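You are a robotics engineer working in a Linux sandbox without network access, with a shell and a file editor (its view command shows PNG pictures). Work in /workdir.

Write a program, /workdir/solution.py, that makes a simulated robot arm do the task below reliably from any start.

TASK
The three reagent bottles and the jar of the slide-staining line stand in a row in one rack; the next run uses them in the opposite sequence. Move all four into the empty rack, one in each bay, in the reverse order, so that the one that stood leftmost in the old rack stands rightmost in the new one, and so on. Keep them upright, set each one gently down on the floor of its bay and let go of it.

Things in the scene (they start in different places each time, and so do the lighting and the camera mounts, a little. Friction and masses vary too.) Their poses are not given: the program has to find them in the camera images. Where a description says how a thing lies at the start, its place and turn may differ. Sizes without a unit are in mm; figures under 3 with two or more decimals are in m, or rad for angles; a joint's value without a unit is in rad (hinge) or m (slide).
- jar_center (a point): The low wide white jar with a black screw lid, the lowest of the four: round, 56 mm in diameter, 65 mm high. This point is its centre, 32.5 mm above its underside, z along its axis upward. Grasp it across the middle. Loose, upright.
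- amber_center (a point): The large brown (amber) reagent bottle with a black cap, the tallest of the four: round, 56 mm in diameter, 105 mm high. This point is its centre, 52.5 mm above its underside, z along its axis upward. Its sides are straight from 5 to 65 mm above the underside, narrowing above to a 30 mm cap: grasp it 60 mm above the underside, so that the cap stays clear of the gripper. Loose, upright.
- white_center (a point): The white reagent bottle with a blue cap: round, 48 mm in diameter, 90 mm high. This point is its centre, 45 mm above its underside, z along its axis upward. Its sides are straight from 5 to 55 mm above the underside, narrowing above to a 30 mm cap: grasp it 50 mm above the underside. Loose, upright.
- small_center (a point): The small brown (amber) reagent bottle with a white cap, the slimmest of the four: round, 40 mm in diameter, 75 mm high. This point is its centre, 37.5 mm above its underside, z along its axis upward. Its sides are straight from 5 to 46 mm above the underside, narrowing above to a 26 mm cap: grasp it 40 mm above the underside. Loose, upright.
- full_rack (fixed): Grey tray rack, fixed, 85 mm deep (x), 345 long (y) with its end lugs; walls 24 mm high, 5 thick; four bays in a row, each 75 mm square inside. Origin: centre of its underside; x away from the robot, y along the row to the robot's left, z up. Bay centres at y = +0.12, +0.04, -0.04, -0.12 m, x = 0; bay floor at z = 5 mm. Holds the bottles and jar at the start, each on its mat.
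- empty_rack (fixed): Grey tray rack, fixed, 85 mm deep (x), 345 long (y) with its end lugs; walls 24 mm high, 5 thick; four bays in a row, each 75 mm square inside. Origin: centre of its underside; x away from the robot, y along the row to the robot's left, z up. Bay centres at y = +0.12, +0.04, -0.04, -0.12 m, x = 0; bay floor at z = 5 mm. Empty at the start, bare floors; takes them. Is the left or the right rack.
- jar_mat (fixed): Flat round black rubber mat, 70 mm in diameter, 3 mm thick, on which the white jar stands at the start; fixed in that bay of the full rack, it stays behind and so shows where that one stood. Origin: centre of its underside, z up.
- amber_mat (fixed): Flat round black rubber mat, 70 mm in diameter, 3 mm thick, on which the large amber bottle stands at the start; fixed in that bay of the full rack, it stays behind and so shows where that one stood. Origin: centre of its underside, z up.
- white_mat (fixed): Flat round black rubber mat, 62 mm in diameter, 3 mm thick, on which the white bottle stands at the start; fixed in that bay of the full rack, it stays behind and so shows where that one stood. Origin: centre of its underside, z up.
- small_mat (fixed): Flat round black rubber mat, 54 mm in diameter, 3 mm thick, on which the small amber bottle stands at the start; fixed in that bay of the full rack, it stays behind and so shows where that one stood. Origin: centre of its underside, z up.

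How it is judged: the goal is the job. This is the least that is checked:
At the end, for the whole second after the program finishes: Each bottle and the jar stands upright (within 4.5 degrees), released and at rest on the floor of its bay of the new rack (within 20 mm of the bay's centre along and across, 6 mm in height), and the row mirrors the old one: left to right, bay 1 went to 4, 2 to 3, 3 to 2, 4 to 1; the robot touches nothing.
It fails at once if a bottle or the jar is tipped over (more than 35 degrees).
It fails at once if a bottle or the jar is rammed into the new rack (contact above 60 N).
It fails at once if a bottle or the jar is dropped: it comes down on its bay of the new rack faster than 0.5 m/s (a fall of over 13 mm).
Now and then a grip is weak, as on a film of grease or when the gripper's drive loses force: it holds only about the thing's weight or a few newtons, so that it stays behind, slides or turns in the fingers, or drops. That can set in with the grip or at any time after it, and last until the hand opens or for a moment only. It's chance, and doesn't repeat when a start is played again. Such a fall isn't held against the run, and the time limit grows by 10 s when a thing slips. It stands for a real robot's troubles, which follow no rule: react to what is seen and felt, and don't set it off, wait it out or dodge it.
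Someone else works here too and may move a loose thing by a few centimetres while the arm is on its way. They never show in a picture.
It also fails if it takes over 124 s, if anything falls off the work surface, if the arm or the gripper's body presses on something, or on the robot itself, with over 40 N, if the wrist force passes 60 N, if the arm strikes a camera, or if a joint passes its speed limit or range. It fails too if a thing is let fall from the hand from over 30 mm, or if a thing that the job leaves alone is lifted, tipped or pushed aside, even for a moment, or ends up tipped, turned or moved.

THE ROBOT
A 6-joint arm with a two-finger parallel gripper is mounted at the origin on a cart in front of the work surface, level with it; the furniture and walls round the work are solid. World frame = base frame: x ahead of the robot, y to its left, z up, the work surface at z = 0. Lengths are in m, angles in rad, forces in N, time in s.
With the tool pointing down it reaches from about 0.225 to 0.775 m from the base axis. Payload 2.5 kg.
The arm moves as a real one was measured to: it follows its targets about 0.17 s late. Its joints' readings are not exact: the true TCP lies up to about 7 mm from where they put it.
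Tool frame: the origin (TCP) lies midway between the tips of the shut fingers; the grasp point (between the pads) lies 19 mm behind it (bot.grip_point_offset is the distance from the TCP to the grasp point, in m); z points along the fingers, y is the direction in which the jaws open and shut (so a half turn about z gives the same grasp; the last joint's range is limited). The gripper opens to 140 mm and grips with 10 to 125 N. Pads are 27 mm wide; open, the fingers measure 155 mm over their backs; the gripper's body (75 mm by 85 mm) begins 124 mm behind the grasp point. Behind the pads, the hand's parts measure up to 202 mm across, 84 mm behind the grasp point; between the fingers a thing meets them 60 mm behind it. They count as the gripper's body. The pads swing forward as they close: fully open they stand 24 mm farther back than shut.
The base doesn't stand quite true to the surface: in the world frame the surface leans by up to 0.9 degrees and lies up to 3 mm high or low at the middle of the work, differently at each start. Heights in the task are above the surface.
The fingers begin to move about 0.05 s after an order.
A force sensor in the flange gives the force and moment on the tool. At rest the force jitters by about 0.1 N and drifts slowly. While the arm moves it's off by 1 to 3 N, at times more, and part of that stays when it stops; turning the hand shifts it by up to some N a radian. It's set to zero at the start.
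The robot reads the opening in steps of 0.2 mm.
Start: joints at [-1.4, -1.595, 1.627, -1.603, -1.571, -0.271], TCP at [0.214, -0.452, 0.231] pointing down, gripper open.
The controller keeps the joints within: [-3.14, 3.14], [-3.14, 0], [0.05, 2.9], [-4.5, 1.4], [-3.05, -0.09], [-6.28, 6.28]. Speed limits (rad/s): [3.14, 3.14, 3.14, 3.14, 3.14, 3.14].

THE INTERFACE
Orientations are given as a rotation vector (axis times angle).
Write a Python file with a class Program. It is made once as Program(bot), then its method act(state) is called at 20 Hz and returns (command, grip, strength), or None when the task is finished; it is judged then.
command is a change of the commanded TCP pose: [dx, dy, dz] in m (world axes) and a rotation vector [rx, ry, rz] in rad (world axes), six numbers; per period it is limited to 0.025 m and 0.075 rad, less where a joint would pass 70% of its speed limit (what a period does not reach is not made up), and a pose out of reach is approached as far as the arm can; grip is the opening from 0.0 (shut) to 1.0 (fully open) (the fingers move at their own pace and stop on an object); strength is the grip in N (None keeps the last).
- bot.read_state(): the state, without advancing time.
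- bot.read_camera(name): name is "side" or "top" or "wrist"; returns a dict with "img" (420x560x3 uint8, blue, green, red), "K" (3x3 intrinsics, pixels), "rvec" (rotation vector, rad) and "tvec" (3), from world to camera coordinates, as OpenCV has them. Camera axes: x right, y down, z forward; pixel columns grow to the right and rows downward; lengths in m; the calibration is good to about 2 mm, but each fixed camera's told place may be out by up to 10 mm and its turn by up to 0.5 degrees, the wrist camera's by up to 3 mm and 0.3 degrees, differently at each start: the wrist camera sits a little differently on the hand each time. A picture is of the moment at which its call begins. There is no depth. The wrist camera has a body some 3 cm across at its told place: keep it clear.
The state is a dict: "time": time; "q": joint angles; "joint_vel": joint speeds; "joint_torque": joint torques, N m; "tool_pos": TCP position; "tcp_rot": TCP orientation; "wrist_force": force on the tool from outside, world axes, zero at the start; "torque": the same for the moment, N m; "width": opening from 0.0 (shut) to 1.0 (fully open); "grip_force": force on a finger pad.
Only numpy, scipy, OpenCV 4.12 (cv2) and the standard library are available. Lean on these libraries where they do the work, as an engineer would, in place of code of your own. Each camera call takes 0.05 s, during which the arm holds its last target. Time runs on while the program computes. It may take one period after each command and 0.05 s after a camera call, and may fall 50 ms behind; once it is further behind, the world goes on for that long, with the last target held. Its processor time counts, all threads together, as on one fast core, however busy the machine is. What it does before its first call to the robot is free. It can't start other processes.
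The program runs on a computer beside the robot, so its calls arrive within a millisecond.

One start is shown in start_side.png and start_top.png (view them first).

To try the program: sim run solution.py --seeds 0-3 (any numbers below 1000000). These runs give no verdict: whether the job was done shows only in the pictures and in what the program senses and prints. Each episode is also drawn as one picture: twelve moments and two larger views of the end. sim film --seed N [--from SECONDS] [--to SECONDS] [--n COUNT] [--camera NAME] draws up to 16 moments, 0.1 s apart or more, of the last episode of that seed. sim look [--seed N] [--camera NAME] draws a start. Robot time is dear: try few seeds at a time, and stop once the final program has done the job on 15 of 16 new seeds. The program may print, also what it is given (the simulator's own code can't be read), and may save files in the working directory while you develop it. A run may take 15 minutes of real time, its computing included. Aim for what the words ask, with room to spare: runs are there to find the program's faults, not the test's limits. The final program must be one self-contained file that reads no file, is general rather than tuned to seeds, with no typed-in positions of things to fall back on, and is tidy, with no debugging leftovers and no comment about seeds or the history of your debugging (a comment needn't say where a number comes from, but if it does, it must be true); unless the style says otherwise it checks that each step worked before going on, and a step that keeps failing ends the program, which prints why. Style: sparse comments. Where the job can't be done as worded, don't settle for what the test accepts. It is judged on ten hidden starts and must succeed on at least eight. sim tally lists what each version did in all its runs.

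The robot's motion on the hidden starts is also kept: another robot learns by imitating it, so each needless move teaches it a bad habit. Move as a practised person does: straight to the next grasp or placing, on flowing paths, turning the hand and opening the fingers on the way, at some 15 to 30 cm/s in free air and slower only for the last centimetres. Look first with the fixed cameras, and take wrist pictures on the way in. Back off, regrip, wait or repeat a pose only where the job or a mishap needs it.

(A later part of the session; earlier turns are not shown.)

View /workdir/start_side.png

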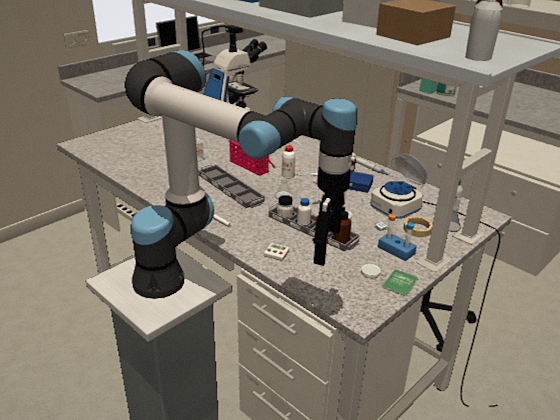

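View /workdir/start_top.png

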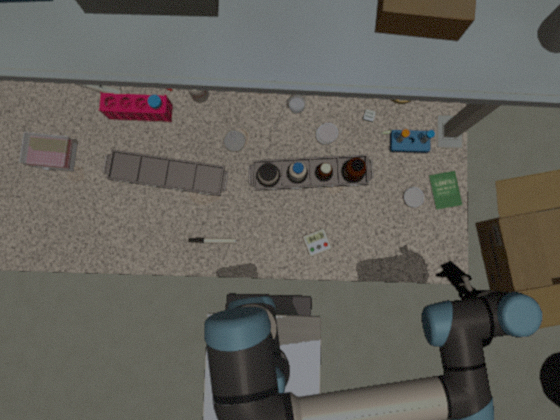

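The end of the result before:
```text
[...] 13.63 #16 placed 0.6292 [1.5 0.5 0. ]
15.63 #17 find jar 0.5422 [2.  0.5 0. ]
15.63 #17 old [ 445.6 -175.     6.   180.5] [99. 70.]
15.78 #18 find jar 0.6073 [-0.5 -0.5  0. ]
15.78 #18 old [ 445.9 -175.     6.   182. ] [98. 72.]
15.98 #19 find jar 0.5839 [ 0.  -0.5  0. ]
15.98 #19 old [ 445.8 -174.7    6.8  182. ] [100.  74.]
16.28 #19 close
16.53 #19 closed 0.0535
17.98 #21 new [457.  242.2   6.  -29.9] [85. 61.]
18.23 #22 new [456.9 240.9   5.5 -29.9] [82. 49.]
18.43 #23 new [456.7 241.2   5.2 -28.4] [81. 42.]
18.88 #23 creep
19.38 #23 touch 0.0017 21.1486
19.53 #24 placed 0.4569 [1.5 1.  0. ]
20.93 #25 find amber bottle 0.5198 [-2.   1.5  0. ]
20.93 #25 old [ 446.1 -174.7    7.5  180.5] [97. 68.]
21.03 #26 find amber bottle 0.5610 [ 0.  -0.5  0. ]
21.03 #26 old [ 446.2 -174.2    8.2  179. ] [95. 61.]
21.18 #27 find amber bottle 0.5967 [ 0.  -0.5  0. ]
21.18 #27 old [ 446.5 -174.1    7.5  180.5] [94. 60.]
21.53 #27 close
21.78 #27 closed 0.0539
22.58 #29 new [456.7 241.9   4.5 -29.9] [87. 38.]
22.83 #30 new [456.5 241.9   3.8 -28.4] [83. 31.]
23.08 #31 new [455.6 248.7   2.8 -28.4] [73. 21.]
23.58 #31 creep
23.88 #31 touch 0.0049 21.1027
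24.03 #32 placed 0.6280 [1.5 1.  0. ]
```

View /workdir/pics/film_8_1.png

```bash
cd /workdir; cat > show.py <<'E'
import sys,pickle,cv2,numpy as np
np.set_printoptions(precision=1,suppress=True,linewidth=200)
shots,log,notes=pickle.load(open(f'd/run_{sys.argv[1]}.pkl','rb'))
if sys.argv[2]=='log':
    for st,c,o in log:
        if float(sys.argv[3])<=st['time']<=float(sys.argv[4]): print('%.2f'%st['time'],c*1000,st['tool_pos']*1000,st['wrist_force'],(st['torque']*100),'w %.1f/%.0f g %.1f'%(st['width']*140,o*1000,st['grip_force']))
else:
    ims=[]
    for i in sys.argv[2:]:
        im=(255*(shots[int(i)][1]['img']/255.)**.75).astype(np.uint8);cv2.putText(im,'%s %.2f'%(i,shots[int(i)][2]['time']),(5,20),0,.7,(0,0,255),2);ims.append(im)
    while len(ims)%3: ims.append(im*0)
    cv2.imwrite('d/m.png',np.vstack([np.hstack(ims[i:i+3]) for i in range(0,len(ims),3)]))
E
python3 show.py 77005032 log 1.7 3.4; echo; python3 show.py 77005032 log 5.3 7.2; python3 show.py 77005032 4 7 8 12 15 16 20 23 24 28 30 31
```

View /workdir/d/m.png

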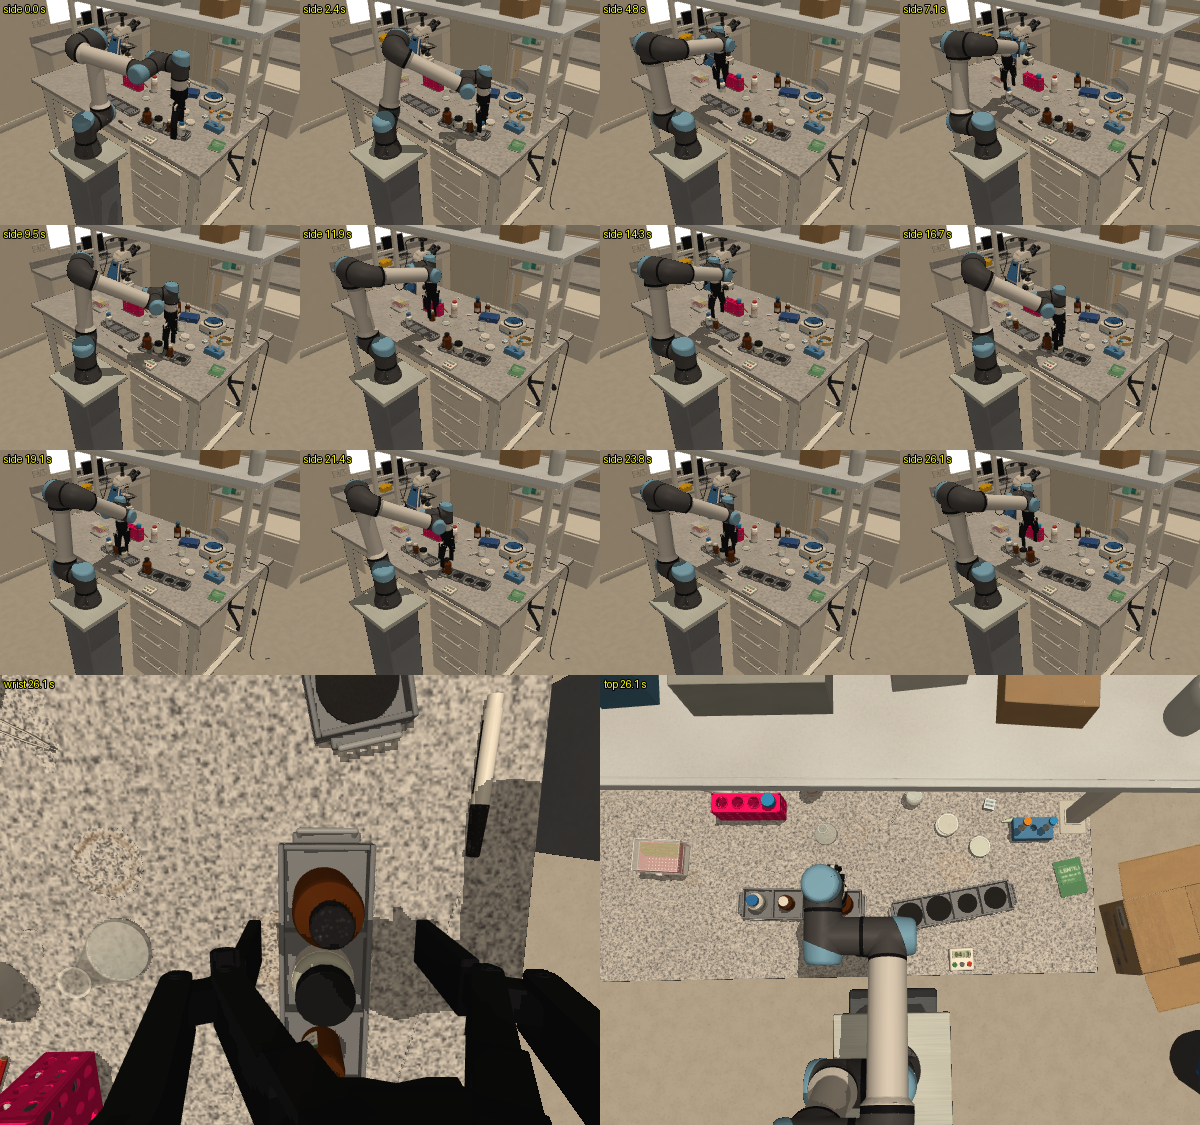

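```text
1.73 [ 465.3 -292.6   46.4] [ 461.  -289.6   86.7] [-0.3  0.1  0.5] [-1.6 -8.7 -1.6] w 84.0/84 g 0.0
1.83 [ 465.3 -292.7   43.7] [ 463.8 -291.5   67.5] [-0.7 -0.5 -0.5] [-1.8 -4.3 -1.1] w 84.0/84 g 0.0
1.88 [ 465.3 -292.7   42.3] [ 464.5 -292.    60.4] [-0.9 -0.1  0.6] [-3.  -3.8 -1.1] w 84.0/84 g 0.0
1.93 [ 465.3 -292.7   41.8] [ 464.9 -292.3   54.4] [-0.  -0.3 -1. ] [-1.2 -2.9 -0.3] w 84.0/84 g 0.0
1.98 [ 465.3 -292.7   41.7] [ 465.  -292.4   49.7] [-0.9 -0.3 -0.3] [-1.6 -1.  -1. ] w 84.0/84 g 0.0
2.03 [ 465.3 -292.7   41.7] [ 465.1 -292.5   46.5] [-0.5 -0.1 -0.4] [-0.8 -1.5 -0.8] w 84.0/0 g 0.0
2.08 [ 465.3 -292.7   41.7] [ 465.2 -292.6   44.4] [-0.5 -0.  -0.4] [-0.7 -2.1 -1.3] w 84.0/0 g 0.0
2.13 [ 465.3 -292.7   41.7] [ 465.2 -292.6   43.2] [-1.1 -0.2 -0.3] [-0.8 -1.  -2.3] w 74.0/0 g 0.0
2.18 [ 465.3 -292.7   41.7] [ 465.2 -292.6   42.5] [-0.9 -0.1 -0.6] [-0.2  0.  -1.9] w 61.7/0 g 0.0
2.23 [ 465.3 -292.7   41.7] [ 465.3 -292.6   42.1] [-0.6 -0.5 -0.2] [ 0.  -2.2 -0.9] w 49.1/0 g 0.0
2.28 [ 465.3 -292.7   47.6] [ 465.2 -292.9   42.3] [-5.   2.  10.7] [ 76.9 177.2  -2.9] w 44.1/0 g 29.9
2.38 [ 465.3 -292.7   54.2] [ 465.1 -292.9   42.3] [-5.2  1.6  8.9] [ 65.4 171.9  -3. ] w 44.1/0 g 29.7
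2.43 [ 465.3 -292.7   63.4] [ 465.1 -292.6   42.9] [-1.1 -0.3 -2.8] [ 2.5 -2.2 -0.2] w 44.1/0 g 29.8
2.48 [ 465.3 -292.7   75.2] [ 465.1 -292.4   45.3] [-0.8  0.  -3.3] [ 0.2 -0.8 -1.7] w 44.1/0 g 29.8
2.53 [ 465.3 -292.7   88.2] [ 465.1 -292.4   49.9] [-1.   0.3 -2.9] [ 0.2 -1.7 -2.5] w 44.1/0 g 29.8
2.58 [ 465.3 -292.7  101.2] [ 465.1 -292.4   56.6] [-0.7  0.3 -3. ] [ 0.5  0.1 -0.9] w 44.1/0 g 29.8
2.63 [ 465.3 -290.4  111.5] [ 465.2 -292.5   65.6] [-0.8 -0.3 -2.4] [ 1.4 -0.3 -1.3] w 44.1/0 g 29.8
2.68 [ 465.1 -285.9  121.2] [ 465.3 -292.7   76.2] [-0.6 -1.1 -1.7] [-2.5 -0.6 -0.7] w 44.1/0 g 29.8
2.73 [ 464.9 -279.   130.2] [ 465.5 -292.5   87.5] [-1.1 -1.3 -1.1] [-10.8  -1.7  -1.2] w 44.1/0 g 29.7
2.78 [ 464.6 -269.9  138.5] [ 465.6 -291.2   98.5] [-0.7 -0.9 -0.2] [-14.8  -1.8  -0.8] w 44.1/0 g 29.7
2.83 [ 464.2 -258.6  145.8] [ 465.5 -288.3  108.9] [-0.7 -1.5 -1.1] [-17.9  -0.3  -1.7] w 44.1/0 g 29.7
2.88 [ 463.8 -245.7  152.1] [ 465.3 -283.5  118.7] [-1.5 -1.4 -1. ] [-19.4  -0.6  -0.7] w 44.1/0 g 29.7
2.93 [ 463.4 -232.7  157. ] [ 465.2 -276.7  127.8] [-1.5 -1.8 -0.3] [-19.6  -0.6  -1.6] w 44.1/0 g 29.7
2.98 [ 463.  -219.7  160.4] [ 464.9 -267.8  136. ] [-1.6 -1.6 -1.3] [-16.    0.4  -1.6] w 44.1/0 g 29.7
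3.03 [ 462.6 -206.7  162.5] [ 464.7 -257.2  143.3] [-0.5 -1.4 -1.1] [-9.7  0.1 -0.8] w 44.1/0 g 29.8
3.08 [ 462.2 -193.8  163.4] [ 464.4 -245.6  149.4] [-1.3 -1.4 -1.5] [-6.2 -0.6 -2.8] w 44.1/0 g 29.8
3.13 [ 461.8 -180.8  163.7] [ 464.  -233.4  154.3] [-2.1 -1.   0.2] [-3.5 -0.3 -1.6] w 44.1/0 g 29.8
3.18 [ 461.3 -167.8  163.7] [ 463.7 -220.8  157.9] [-1.5 -0.8 -1. ] [-0.1 -1.1 -1. ] w 44.1/0 g 29.8
3.23 [ 460.9 -154.8  163.7] [ 463.3 -208.   160.4] [-0.9 -0.7 -1.8] [-0.8 -1.2 -2. ] w 44.1/0 g 29.8
3.28 [ 460.5 -141.8  163.7] [ 462.9 -195.1  161.8] [-1.2 -0.4 -1.5] [-0.4 -1.5 -2.3] w 44.1/0 g 29.8
3.33 [ 460.1 -128.8  163.7] [ 462.4 -182.1  162.7] [-2.2 -0.9 -2.1] [-0.8 -1.1 -2.5] w 44.1/0 g 29.8
3.38 [ 459.7 -115.8  163.7] [ 462.  -169.1  163.1] [-1.7 -1.8 -1.7] [-0.8  0.7 -3. ] w 44.1/0 g 29.8

5.33 [460.5 360.3 126.4] [456.5 330.8 159.2] [-2.2 -0.6  0.1] [ 7.6 -2.2 -2.7] w 44.1/0 g 29.8
5.38 [461.1 364.  106.9] [457.9 339.6 153.8] [-1.8 -0.3 -0.4] [15.6 -4.3 -2.1] w 44.1/0 g 29.8
5.43 [460.7 363.2  87.4] [459.1 347.1 146.1] [-1.4 -0.3 -0.2] [14.5 -1.4 -2.7] w 44.1/0 g 29.8
5.53 [460.7 363.3  76.8] [460.4 357.6 124.4] [-1.2  0.3 -1.8] [16.6  3.  -2.9] w 44.1/0 g 29.7
5.58 [460.8 363.3  67.9] [460.9 360.4 113.8] [-1.2  0.5 -0. ] [15.5 -6.2 -2.7] w 44.1/0 g 29.8
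5.63 [460.8 363.3  60.5] [461.1 361.8 102. ] [-0.9  0.5 -1.3] [ 9.8 -2.2 -1.5] w 44.1/0 g 29.8
5.68 [460.8 363.3  54.6] [461.  362.5  90.4] [-1.5 -0.2 -2.4] [ 5.7 -2.  -2. ] w 44.1/0 g 29.7
5.73 [460.8 363.3  50.3] [460.9 362.9  80. ] [-1.9  0.3 -1.9] [ 2.9 -1.4 -3. ] w 44.1/0 g 29.7
5.78 [460.8 363.3  47.4] [460.8 363.1  71. ] [-1.3 -0.4 -2.6] [ 4.6 -2.4 -1.7] w 44.1/0 g 29.7
5.83 [460.8 363.3  45.7] [460.7 363.2  63.5] [-1.5 -0.5 -1.9] [ 3.1 -1.3 -1.5] w 44.1/0 g 29.7
5.88 [460.8 363.3  44.7] [460.6 363.2  57.5] [-1.8 -0.3 -2.2] [ 3.3 -2.1 -2.5] w 44.1/0 g 29.7
5.93 [460.8 363.3  43.7] [460.6 363.2  53. ] [-1.6 -0.5 -2.1] [ 2.5 -1.2 -2.5] w 44.1/0 g 29.7
5.98 [460.8 363.3  42.7] [460.5 363.2  49.6] [-2.5 -1.  -1.8] [ 2.2 -0.5 -2.7] w 44.1/0 g 29.7
6.03 [460.8 363.3  41.7] [460.6 363.2  47.3] [-1.7 -1.1 -1. ] [ 1.9 -1.3 -2.3] w 44.1/0 g 29.7
6.08 [460.8 363.3  40.7] [460.6 363.3  45.6] [-1.2 -0.8 -1.1] [ 2.3 -0.3 -2. ] w 44.1/0 g 29.7
6.13 [460.8 363.3  39.7] [460.6 363.3  44.2] [-1.4 -0.3 -1.4] [ 2.9 -0.4 -1.8] w 44.1/0 g 29.7
6.18 [460.8 363.3  38.7] [460.6 363.3  42.9] [-1.7 -0.6 -1.1] [ 3.6 -1.5 -2.8] w 44.1/0 g 29.7
6.23 [460.8 363.3  37.7] [460.6 363.3  41.8] [-1.7 -0.2 -1.4] [ 2.6 -1.9 -1.9] w 44.1/0 g 29.7
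6.28 [460.8 363.3  36.7] [460.6 363.3  40.8] [-1.9 -0.4 -1.6] [ 3.1 -1.5 -2.9] w 44.1/0 g 29.7
6.33 [460.8 363.3  35.7] [460.6 363.3  39.7] [-2.1 -0.1 -1.4] [ 2.5 -1.2 -2.3] w 44.1/0 g 29.7
6.38 [460.8 363.3  39. ] [460.8 363.3  39. ] [-5.5 -3.1 15.1] [-81.1 118.2  -2.2] w 44.1/84 g 31.1
6.43 [460.8 363.3  39. ] [461.3 363.5  38.8] [-7.1 -3.8 24.7] [-118.5  193.1   -1.8] w 44.1/84 g 31.8
6.48 [460.8 363.3  39. ] [461.  363.4  38.1] [-1.5 -0.8 -0.8] [-0.4  2.5 -2.5] w 54.0/84 g 0.0
6.53 [460.8 363.3  44.9] [460.7 363.3  38. ] [-1.5 -0.6 -0.1] [ 2.4 -0.3 -2.6] w 66.5/76 g 0.0
6.63 [460.8 363.3  51.5] [460.8 363.4  38.7] [-1.2 -0.4 -0.2] [ 4.1 -2.  -2.2] w 83.8/76 g 0.0
6.68 [460.8 363.3  60.6] [460.6 363.3  39.7] [-1.9 -0.9 -1.3] [ 3.3 -0.6 -2.8] w 76.6/76 g 0.0
6.73 [460.8 363.3  72.5] [460.5 363.2  42.4] [-1.9 -1.2 -0.8] [ 1.8 -1.3 -1.6] w 76.1/76 g 0.0
6.78 [460.7 361.1  82.6] [460.5 363.2  47.2] [-2.  -0.3 -1.7] [ 3.5 -0.7 -2.3] w 75.9/76 g 0.0
6.83 [460.5 356.5  92.2] [460.6 363.2  54. ] [-1.7 -0.1 -2.4] [ 4.7 -1.1 -3.2] w 75.9/76 g 0.0
6.88 [460.3 349.7 101.2] [460.7 362.9  62.5] [-1.   0.3 -0.9] [12.2 -1.9 -1.5] w 75.9/76 g 0.0
6.93 [460.  340.6 109.5] [460.8 361.6  71.9] [-2.2  0.7 -0.4] [15.7 -3.  -2. ] w 75.9/76 g 0.0
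6.98 [459.6 329.2 116.8] [460.8 358.7  81.3] [-1.4  0.4 -0.4] [18.7 -2.3 -1.1] w 75.9/76 g 0.0
7.03 [459.2 316.4 123. ] [460.8 354.   90.6] [-0.8  0.9 -0.2] [19.2 -2.6 -2.2] w 75.9/76 g 0.0
7.08 [458.7 303.4 127.9] [460.6 347.1  99.3] [-1.1  1.1  0.8] [19.7 -3.2 -2.2] w 75.9/76 g 0.0
7.13 [458.3 290.4 131.2] [460.4 338.2 107.4] [-1.3  1.7  1.1] [16.1 -1.5 -1.9] w 75.9/76 g 0.0
7.18 [457.9 277.4 133.3] [460.1 327.7 114.6] [-1.6  0.7 -0.2] [12.1 -2.4 -1.9] w 75.9/76 g 0.0
```

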